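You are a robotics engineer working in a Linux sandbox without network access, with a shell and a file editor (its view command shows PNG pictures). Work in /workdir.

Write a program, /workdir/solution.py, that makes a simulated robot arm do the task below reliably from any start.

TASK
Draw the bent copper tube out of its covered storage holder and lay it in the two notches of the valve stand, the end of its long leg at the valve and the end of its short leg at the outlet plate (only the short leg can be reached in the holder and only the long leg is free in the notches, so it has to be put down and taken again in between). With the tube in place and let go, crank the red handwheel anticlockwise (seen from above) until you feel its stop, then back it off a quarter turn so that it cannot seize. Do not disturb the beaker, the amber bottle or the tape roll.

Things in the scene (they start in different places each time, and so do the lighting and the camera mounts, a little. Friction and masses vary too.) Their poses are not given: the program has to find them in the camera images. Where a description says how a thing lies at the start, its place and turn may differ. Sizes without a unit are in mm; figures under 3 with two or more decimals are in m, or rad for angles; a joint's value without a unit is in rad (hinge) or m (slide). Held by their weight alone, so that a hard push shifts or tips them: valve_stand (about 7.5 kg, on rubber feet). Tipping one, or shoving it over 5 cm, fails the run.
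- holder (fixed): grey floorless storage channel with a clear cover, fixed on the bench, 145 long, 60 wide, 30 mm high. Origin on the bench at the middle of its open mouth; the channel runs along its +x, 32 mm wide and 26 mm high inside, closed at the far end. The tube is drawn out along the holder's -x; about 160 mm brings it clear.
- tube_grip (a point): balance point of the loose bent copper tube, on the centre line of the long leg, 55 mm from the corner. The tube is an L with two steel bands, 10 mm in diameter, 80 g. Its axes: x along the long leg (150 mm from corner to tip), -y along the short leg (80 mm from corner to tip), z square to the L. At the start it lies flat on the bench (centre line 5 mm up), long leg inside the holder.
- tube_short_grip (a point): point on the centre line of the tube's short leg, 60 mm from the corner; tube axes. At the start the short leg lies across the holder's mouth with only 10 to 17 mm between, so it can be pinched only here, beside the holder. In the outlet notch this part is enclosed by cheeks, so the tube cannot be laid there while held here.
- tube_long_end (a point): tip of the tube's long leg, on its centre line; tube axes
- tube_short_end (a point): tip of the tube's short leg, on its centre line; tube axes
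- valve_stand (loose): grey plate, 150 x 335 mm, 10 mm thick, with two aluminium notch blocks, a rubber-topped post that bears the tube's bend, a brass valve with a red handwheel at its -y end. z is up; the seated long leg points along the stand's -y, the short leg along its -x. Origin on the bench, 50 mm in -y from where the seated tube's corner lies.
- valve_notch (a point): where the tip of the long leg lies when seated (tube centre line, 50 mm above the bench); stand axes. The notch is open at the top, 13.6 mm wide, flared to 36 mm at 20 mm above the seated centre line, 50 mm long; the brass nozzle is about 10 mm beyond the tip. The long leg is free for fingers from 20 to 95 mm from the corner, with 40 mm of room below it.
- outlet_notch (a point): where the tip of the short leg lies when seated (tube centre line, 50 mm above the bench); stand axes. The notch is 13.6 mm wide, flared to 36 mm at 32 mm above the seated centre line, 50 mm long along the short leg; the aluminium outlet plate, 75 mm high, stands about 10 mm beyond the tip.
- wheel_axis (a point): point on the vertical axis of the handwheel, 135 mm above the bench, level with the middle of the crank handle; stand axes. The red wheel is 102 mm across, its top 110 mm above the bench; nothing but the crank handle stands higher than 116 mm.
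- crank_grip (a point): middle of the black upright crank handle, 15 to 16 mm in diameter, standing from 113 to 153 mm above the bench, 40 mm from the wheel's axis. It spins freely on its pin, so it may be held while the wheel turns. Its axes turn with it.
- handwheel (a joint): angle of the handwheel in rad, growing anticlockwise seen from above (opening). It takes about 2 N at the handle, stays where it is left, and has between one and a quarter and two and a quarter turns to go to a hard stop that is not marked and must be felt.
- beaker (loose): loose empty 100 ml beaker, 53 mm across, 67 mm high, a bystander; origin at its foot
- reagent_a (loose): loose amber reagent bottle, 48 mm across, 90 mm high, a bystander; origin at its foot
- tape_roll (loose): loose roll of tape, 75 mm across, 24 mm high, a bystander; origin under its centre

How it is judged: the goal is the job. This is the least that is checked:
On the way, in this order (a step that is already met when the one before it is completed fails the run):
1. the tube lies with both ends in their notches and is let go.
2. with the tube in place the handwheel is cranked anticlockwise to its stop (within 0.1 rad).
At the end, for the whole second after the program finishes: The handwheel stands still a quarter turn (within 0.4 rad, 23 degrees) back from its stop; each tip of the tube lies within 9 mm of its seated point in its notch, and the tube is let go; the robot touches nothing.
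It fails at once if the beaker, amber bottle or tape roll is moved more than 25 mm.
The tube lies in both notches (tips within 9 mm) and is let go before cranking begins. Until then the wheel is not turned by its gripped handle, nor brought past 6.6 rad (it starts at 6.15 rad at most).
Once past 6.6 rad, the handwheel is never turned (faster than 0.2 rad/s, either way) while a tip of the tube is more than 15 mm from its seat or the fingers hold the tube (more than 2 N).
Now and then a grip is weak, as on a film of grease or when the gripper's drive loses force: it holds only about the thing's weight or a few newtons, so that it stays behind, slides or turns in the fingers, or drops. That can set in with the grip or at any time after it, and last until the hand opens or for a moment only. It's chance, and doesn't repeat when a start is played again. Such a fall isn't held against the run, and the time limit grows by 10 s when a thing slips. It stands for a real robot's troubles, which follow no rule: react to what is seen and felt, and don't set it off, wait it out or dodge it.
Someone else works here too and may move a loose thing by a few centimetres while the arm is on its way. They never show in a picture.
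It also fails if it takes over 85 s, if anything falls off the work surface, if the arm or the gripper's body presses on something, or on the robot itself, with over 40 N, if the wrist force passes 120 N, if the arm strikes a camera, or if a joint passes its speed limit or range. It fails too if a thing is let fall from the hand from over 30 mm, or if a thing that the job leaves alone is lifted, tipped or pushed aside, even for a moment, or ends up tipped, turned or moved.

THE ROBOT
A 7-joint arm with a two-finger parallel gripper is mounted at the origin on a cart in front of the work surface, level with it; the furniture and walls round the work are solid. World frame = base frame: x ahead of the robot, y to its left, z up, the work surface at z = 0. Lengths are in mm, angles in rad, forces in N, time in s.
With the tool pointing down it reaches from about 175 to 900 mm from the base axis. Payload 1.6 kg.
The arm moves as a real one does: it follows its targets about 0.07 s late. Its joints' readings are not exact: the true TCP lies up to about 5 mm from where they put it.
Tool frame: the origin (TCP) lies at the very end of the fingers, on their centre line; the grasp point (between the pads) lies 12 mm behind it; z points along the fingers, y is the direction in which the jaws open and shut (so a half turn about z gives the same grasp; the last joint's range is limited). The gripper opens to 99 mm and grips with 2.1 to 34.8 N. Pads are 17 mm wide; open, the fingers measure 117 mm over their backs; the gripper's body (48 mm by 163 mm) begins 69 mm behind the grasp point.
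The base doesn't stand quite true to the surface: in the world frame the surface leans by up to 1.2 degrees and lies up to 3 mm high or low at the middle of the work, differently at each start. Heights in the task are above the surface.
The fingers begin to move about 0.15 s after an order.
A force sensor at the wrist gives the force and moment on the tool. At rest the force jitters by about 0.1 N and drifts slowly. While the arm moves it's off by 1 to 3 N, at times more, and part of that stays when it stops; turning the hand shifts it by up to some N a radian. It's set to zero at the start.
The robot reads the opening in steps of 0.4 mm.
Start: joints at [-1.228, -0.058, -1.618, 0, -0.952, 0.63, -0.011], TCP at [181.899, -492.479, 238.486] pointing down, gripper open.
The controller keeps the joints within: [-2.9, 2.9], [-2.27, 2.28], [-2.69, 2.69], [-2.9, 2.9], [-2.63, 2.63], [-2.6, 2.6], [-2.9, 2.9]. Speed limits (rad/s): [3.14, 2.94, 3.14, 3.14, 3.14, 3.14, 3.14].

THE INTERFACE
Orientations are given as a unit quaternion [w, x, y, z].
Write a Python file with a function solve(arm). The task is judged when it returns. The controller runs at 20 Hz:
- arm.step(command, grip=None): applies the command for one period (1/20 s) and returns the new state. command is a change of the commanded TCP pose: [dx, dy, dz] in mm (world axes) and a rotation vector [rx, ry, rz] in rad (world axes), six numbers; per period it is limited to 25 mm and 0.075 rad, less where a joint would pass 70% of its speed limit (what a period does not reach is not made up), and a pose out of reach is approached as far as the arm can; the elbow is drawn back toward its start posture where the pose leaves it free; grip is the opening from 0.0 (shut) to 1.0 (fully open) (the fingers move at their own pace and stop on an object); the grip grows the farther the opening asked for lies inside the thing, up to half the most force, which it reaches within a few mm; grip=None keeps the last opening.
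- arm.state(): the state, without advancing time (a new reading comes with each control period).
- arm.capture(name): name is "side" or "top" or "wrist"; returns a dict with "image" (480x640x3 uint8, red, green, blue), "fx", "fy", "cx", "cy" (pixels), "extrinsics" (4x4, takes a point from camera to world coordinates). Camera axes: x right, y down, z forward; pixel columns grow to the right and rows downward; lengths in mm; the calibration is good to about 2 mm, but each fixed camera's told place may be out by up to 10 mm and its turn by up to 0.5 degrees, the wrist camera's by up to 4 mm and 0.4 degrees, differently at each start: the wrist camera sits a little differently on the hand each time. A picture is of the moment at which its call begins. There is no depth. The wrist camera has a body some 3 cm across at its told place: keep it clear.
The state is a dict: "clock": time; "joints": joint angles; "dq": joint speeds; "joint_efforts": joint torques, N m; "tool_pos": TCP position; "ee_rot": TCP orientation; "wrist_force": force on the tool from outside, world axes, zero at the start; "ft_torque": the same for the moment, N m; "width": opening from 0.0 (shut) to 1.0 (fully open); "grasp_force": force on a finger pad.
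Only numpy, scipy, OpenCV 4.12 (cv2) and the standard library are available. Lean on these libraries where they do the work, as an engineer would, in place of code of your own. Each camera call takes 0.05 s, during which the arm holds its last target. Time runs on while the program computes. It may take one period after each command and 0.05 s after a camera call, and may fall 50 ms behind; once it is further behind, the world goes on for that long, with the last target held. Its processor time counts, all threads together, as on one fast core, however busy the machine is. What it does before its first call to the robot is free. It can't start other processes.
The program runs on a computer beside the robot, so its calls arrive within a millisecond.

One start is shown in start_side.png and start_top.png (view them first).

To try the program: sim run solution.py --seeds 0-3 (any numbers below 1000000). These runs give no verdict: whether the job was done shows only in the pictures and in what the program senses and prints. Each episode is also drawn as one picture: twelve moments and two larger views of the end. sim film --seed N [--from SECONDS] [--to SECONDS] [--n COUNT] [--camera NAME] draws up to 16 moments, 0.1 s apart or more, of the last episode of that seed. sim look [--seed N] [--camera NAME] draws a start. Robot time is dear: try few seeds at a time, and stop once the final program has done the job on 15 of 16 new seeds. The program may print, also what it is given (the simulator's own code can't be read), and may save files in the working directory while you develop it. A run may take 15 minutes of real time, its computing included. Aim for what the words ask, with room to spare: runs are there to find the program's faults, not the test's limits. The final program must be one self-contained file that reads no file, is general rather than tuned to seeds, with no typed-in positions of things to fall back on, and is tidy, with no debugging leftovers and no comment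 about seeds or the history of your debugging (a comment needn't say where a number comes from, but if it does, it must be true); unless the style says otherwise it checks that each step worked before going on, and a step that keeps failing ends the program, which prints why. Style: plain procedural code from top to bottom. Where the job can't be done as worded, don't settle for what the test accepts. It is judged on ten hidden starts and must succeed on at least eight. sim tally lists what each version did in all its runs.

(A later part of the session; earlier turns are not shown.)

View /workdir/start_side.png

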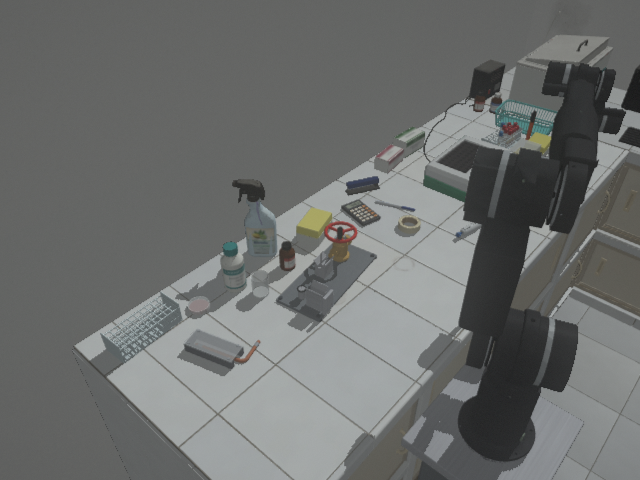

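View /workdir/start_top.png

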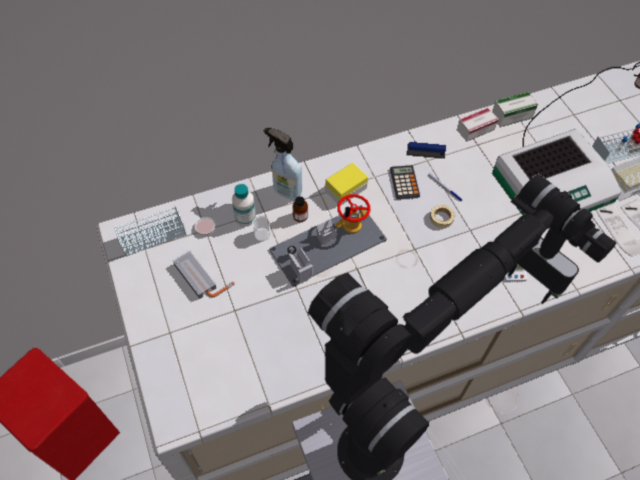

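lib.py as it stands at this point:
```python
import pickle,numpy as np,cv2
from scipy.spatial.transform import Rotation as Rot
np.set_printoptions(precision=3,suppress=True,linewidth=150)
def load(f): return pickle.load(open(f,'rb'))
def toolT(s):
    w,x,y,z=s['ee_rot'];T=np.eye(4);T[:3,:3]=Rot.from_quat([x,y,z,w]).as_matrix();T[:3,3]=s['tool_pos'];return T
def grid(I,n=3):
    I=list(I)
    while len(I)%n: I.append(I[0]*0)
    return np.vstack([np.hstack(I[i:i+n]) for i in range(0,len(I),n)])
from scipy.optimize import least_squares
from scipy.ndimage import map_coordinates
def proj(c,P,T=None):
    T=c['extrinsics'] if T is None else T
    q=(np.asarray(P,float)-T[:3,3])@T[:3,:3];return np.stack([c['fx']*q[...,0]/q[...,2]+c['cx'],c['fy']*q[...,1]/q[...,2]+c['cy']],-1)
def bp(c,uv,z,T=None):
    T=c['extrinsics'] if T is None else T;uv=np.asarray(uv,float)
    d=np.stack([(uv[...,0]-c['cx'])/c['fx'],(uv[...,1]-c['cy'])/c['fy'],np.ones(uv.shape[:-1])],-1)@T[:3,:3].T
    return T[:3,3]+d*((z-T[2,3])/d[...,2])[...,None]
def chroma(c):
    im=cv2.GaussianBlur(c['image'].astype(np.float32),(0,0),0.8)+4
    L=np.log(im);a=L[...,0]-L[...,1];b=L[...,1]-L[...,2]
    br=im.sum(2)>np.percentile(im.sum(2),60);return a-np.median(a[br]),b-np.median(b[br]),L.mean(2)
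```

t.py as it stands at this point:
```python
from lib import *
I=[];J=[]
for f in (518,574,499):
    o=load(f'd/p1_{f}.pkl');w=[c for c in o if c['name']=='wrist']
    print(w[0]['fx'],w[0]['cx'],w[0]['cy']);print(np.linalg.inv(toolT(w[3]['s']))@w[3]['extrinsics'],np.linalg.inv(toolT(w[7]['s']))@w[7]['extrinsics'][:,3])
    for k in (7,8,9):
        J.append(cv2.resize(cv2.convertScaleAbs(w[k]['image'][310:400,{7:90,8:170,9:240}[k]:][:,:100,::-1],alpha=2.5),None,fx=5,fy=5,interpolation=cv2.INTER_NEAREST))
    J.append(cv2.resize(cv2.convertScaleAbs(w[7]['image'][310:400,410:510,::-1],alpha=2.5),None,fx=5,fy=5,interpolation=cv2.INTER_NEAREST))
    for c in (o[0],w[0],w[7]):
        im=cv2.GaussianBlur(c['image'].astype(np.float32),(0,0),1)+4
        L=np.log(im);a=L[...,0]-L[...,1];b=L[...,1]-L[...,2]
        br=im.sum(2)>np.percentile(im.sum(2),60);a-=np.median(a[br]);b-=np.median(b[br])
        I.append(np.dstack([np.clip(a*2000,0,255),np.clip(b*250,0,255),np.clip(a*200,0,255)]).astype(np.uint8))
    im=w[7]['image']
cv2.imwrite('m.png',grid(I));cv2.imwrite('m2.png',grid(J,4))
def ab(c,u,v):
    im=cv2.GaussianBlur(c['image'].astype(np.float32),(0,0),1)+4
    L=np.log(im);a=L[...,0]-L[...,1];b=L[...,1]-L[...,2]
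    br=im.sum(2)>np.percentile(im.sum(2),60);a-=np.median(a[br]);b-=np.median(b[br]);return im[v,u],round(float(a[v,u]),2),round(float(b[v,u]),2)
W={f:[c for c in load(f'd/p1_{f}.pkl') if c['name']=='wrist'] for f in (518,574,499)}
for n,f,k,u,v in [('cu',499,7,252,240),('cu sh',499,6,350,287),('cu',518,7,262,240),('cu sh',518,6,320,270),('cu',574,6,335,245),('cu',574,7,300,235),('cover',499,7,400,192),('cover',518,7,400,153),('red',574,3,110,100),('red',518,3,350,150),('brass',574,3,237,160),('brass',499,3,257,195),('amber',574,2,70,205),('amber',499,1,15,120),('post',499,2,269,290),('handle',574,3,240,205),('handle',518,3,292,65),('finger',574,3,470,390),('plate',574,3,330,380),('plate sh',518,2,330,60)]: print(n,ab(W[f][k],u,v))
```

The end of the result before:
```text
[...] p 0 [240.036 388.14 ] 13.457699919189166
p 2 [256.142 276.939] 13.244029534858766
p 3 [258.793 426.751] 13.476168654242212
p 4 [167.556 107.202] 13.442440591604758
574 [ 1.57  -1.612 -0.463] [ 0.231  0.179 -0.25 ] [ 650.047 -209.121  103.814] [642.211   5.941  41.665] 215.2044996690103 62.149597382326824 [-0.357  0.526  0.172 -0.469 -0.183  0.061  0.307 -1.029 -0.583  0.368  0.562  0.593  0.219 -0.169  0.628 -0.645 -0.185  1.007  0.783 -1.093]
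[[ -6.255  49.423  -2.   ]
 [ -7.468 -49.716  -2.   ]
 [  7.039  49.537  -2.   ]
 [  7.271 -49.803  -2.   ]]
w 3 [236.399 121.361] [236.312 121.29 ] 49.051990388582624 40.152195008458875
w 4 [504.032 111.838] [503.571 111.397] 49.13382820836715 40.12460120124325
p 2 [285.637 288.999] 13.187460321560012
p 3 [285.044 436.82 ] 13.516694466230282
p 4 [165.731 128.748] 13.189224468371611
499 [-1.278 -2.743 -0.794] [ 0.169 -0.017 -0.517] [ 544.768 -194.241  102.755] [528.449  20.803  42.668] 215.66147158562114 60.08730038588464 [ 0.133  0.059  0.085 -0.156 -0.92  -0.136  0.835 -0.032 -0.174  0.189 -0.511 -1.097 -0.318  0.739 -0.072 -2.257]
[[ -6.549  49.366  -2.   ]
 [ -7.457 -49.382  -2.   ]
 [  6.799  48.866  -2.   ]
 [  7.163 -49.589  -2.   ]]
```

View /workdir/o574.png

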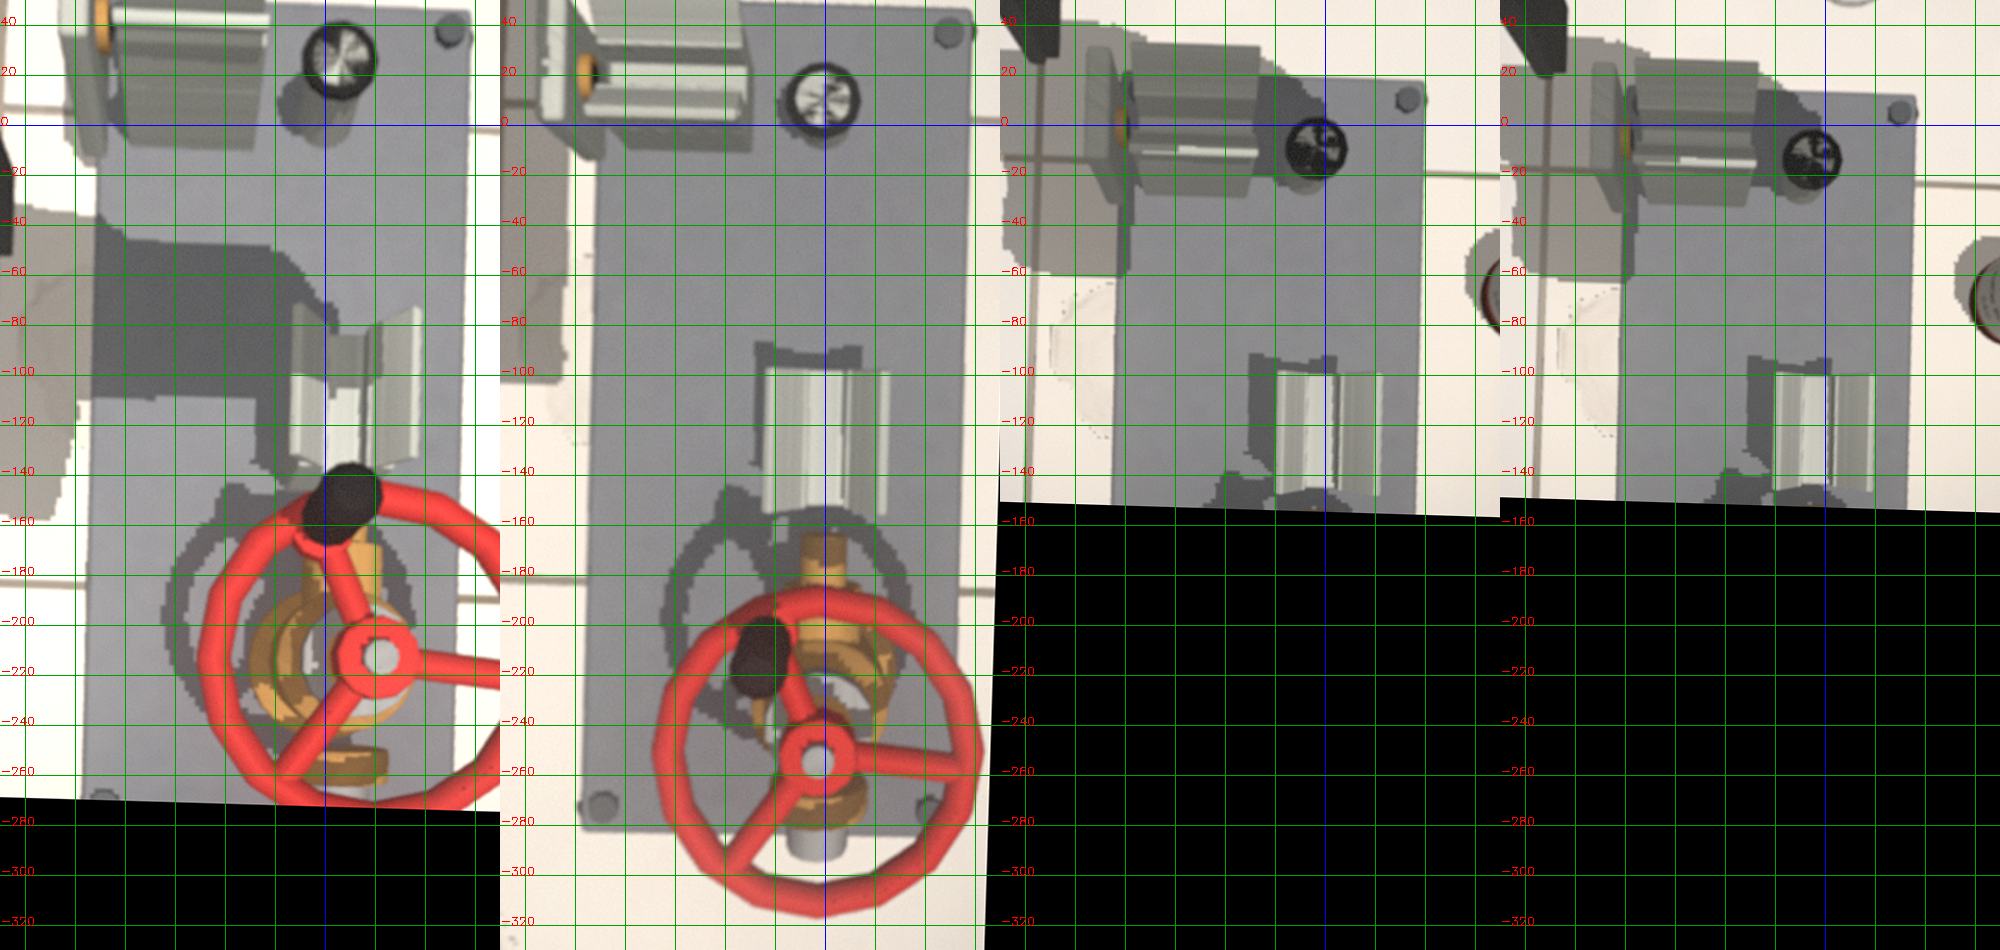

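```bash
cd /workdir; python3 - <<'E'
s=open('ba.py').read()
i=s.index('    # ortho')
s=s[:i]+'''    y=(p[9:11]-p[6:8]);y/=np.linalg.norm(y);an=-np.arcsin(5.5/215.6);y=np.array([[np.cos(an),-np.sin(an)],[np.sin(an),np.cos(an)]])@y;x=np.array([y[1],-y[0]]);I=[];O=p[9:11]+5.5*x+5.5*y
    for k,z in ((4,10),(2,50),(2,70),(4,70),(2,82),(4,82)):
        gx,gy=np.meshgrid(np.arange(-130,50,.3),np.arange(50,-310 if z==10 else -190,-.3)[:800]if z>10 else np.r_[np.arange(50,-70,-.3)[:400],np.arange(-190,-320,-.3)[:400]])
        P=np.dstack([O[0]+gx*x[0]+gy*y[0],O[1]+gx*x[1]+gy*y[1],gx*0+z+p[8]-105]);q=proj(w[k],P,w[k]['extrinsics']@D(p)).astype(np.float32)
        im=cv2.convertScaleAbs(cv2.remap(w[k]['image'][...,::-1],q[...,0],q[...,1],cv2.INTER_CUBIC),alpha=1.5)
        for t in range(-120,50,20): u=int(round((t+130)/.3));im[::3,u]=(0,160,0) if t else (255,0,0);cv2.putText(im,str(t),(u,10),0,.4,(0,0,255))
        for t in range(40,-330,-20):
            v=np.abs(gy[:,0]-t).argmin()
            if abs(gy[v,0]-t)<1: im[v,::3]=(0,160,0) if t else (255,0,0);cv2.putText(im,str(t),(0,int(v)),0,.4,(0,0,255))
        I.append(im)
    cv2.imwrite(f'o{f}.png',grid(I))
'''
open('ba.py','w').write(s)
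E
python3 ba.py >/dev/null
```

View /workdir/o499.png

View /workdir/o518.png

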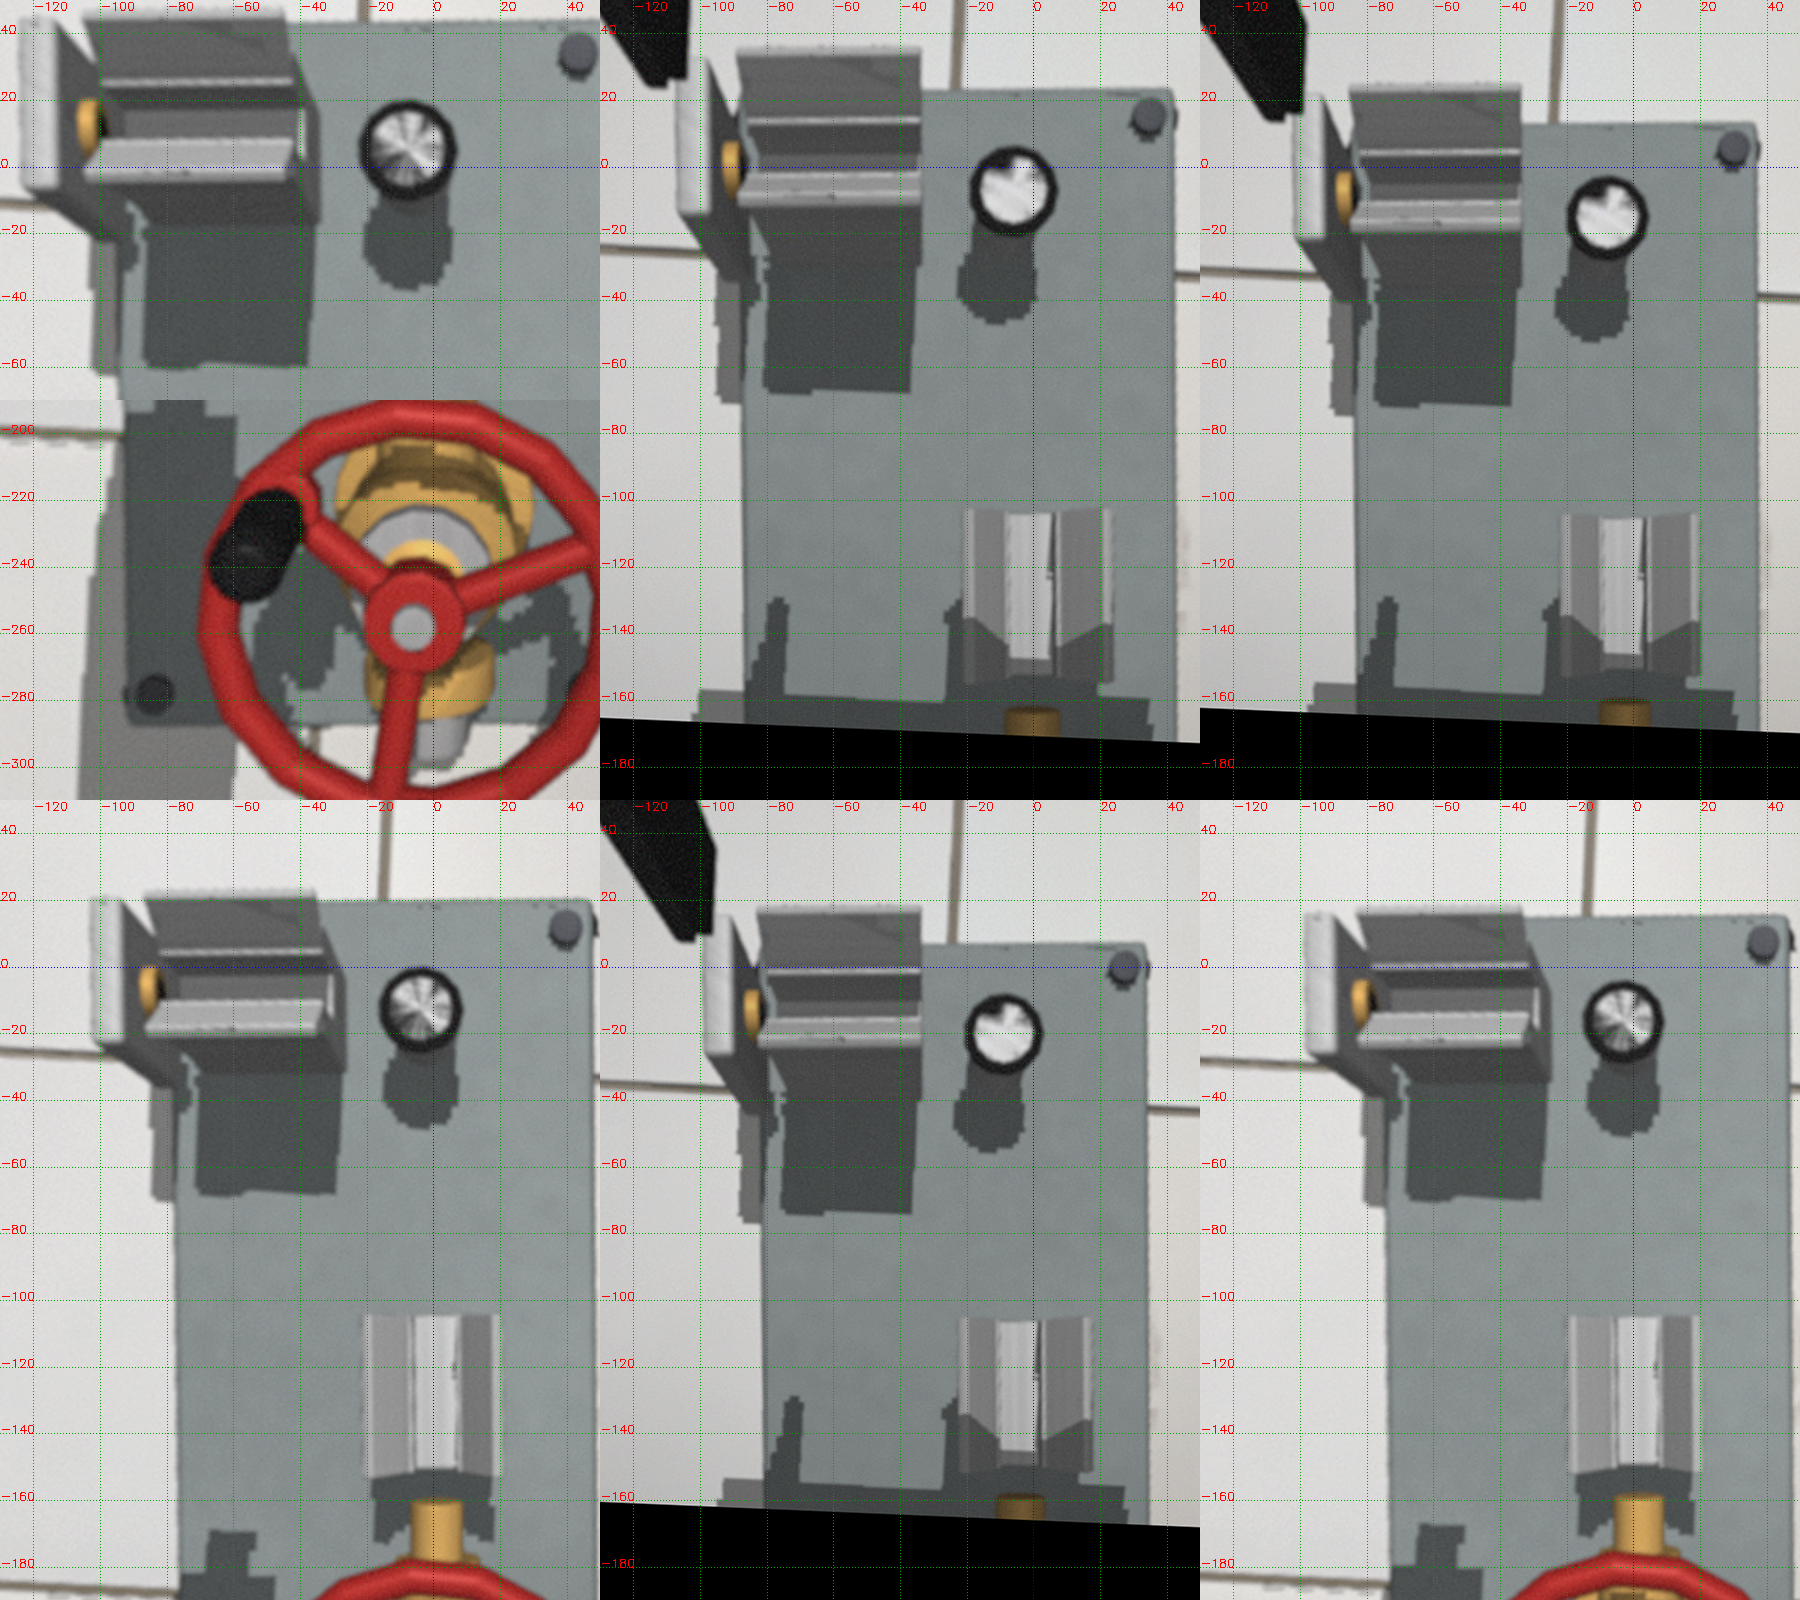

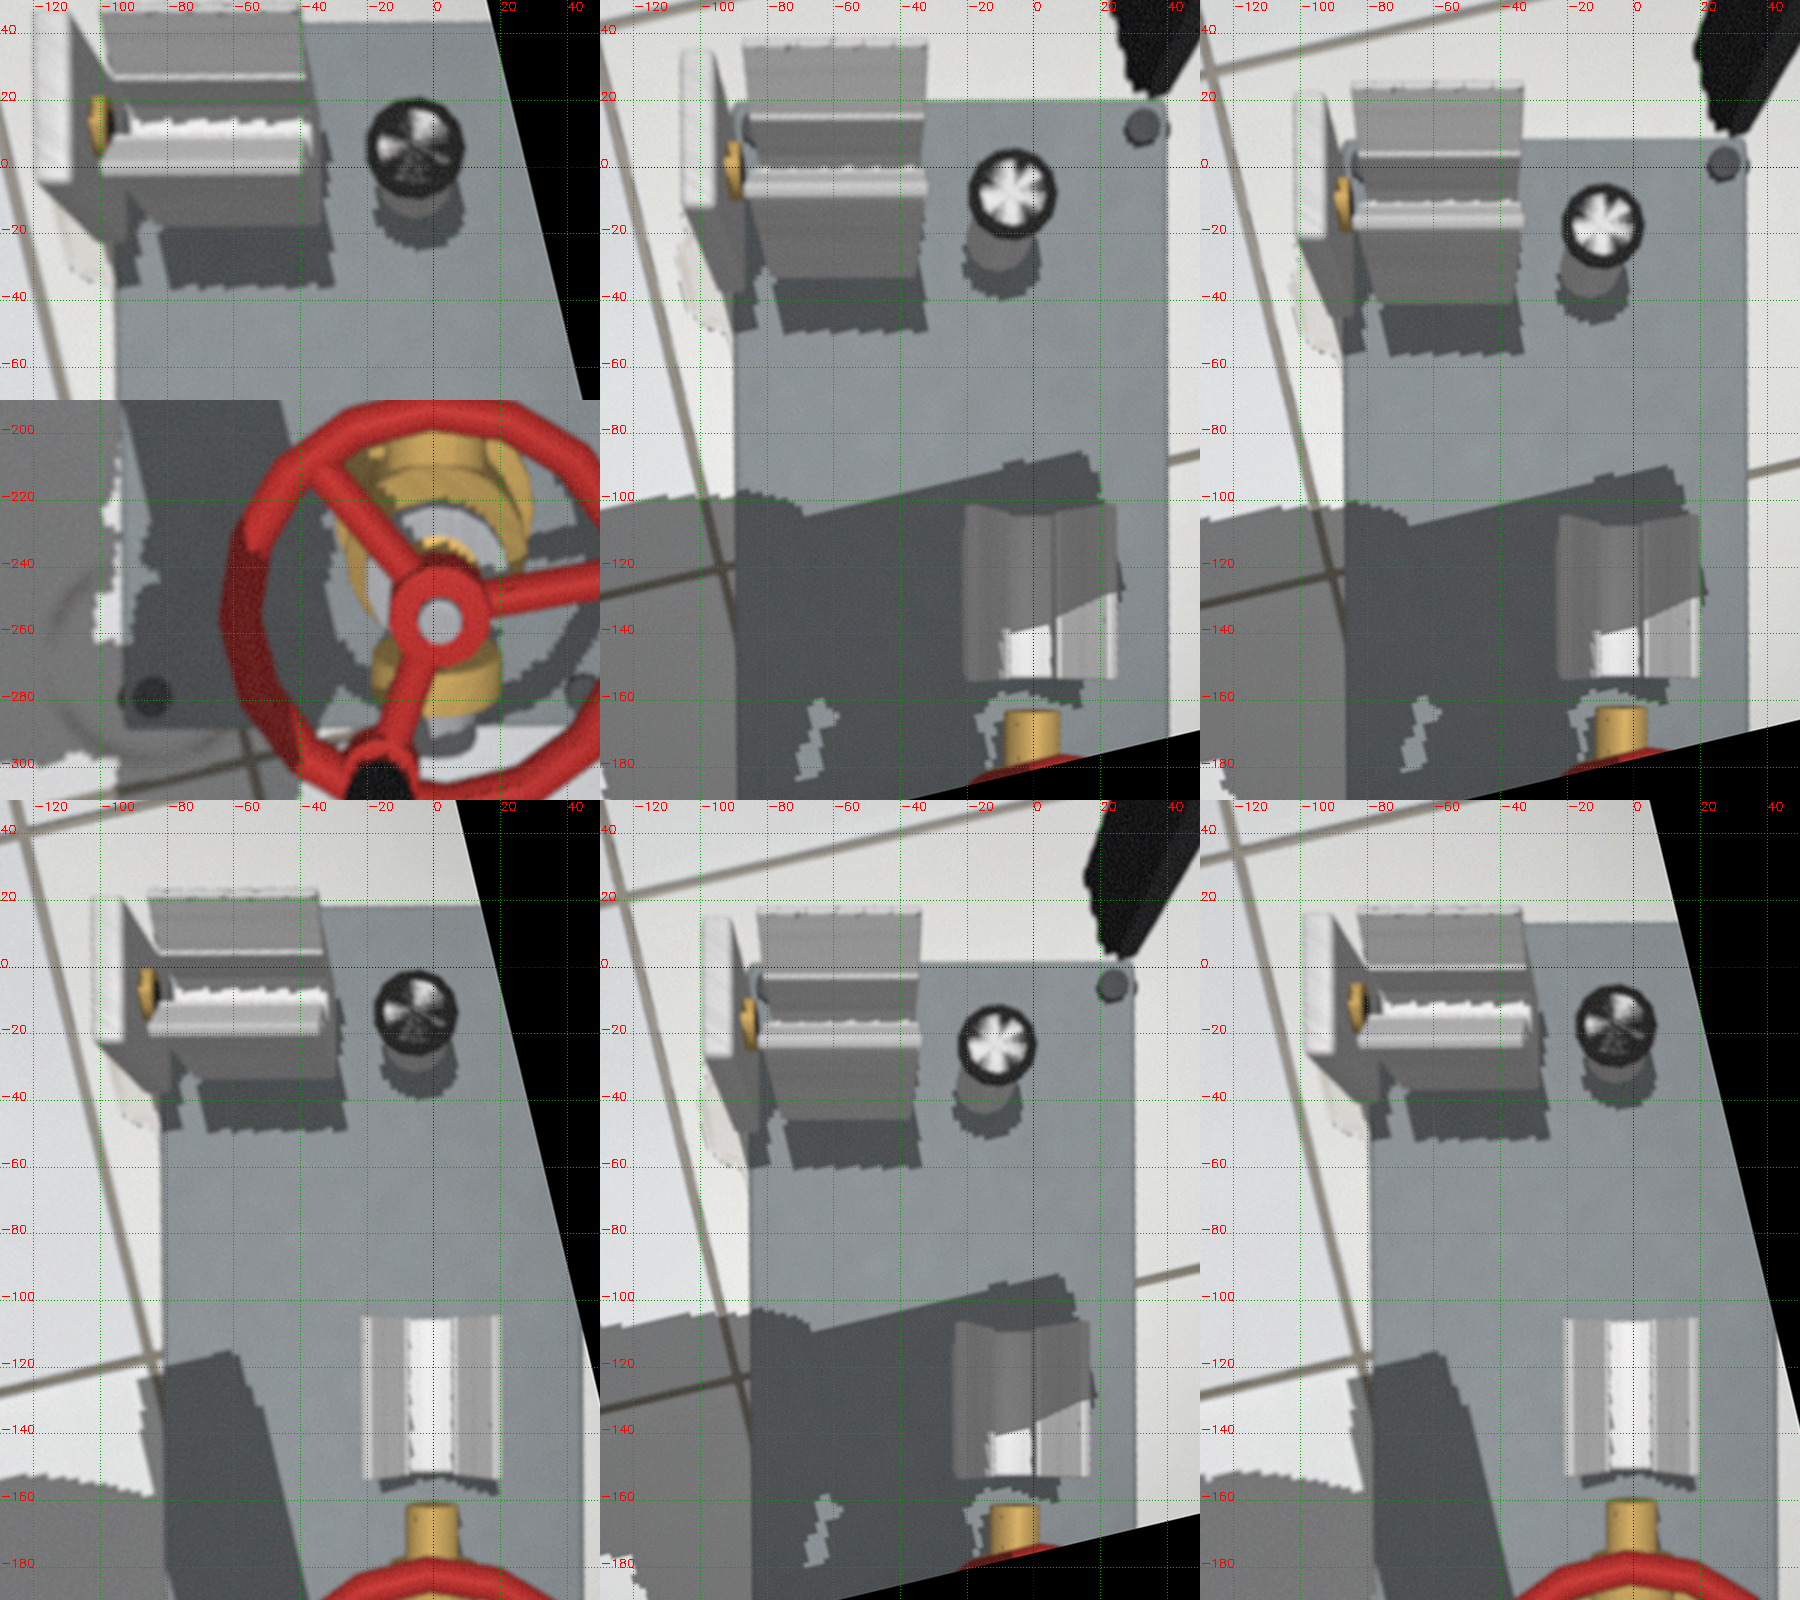

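```bash
cd /workdir; cat > t.py <<'E'
from lib import *
BA={518:[-2.703,-1.356,-0.377,0.318,0.385,-0.28],574:[1.57,-1.612,-0.463,0.231,0.179,-0.25],499:[-1.278,-2.743,-0.794,0.169,-0.017,-0.517]}
I=[];J=[]
for f,p in BA.items():
    w=[c for c in load(f'd/p1_{f}.pkl') if c['name']=='wrist']
    D=np.eye(4);D[:3,:3]=Rot.from_rotvec(np.radians(p[3:])).as_matrix();D[:3,3]=p[:3]
    c=w[7];T=np.linalg.inv(toolT(c['s']))@c['extrinsics']@D
    for x,sg in ((-8,1),(-8,-1),(8,1),(8,-1)):
        gy,gz=np.meshgrid(np.arange(40,70,.08),np.arange(5,-35,-.08))
        q=proj(c,np.dstack([gy*0+x,sg*gy,gz]),T).astype(np.float32)
        im=cv2.convertScaleAbs(cv2.remap(c['image'][...,::-1],q[...,0],q[...,1],cv2.INTER_CUBIC),alpha=2)
        for t in range(40,70,5): u=int((t-40)/.08);im[::3,u]=(0,200,0);cv2.putText(im,str(t),(u,10),0,.4,(0,0,255))
        for t in range(0,-35,-5): v=int((5-t)/.08);im[v,::3]=(0,200,0);cv2.putText(im,str(t),(0,v),0,.4,(0,0,255))
        I.append(im)
    if f==499:
        a,b,l=chroma(c);T=c['extrinsics']@D
        P=bp(c,np.array([[400,192.],[520,204],[250,250],[253,220]]),3,T);x=(P[1]-P[0])[:2];x/=np.linalg.norm(x);y=np.array([-x[1],x[0]])
        O=P[0,:2]+x*((P[2]-P[0])[:2]@x)
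        gx,gy=np.meshgrid(np.arange(-20,170,.125),np.arange(20,-100,-.125))
        q=proj(c,np.dstack([O[0]+gx*x[0]+gy*y[0],O[1]+gx*x[1]+gy*y[1],gx*0+3]),T).astype(np.float32)
        im=cv2.remap(a,q[...,0],q[...,1],cv2.INTER_CUBIC);im=cv2.cvtColor((np.sqrt(np.clip(im,0,.5)*2)*255).astype(np.uint8),cv2.COLOR_GRAY2BGR)
        for t in range(-10,170,10): u=int((t+20)*8);im[::3,u]=(0,200,0);cv2.putText(im,str(t),(u,10),0,.4,(0,0,255))
        for t in range(10,-100,-10): v=int((20-t)*8);im[v,::3]=(0,200,0);cv2.putText(im,str(t),(0,v),0,.4,(0,0,255))
        cv2.imwrite('m2.png',im)
cv2.imwrite('m.png',grid(I,4))
E
python3 t.py
```

View /workdir/m.png

View /workdir/m2.png

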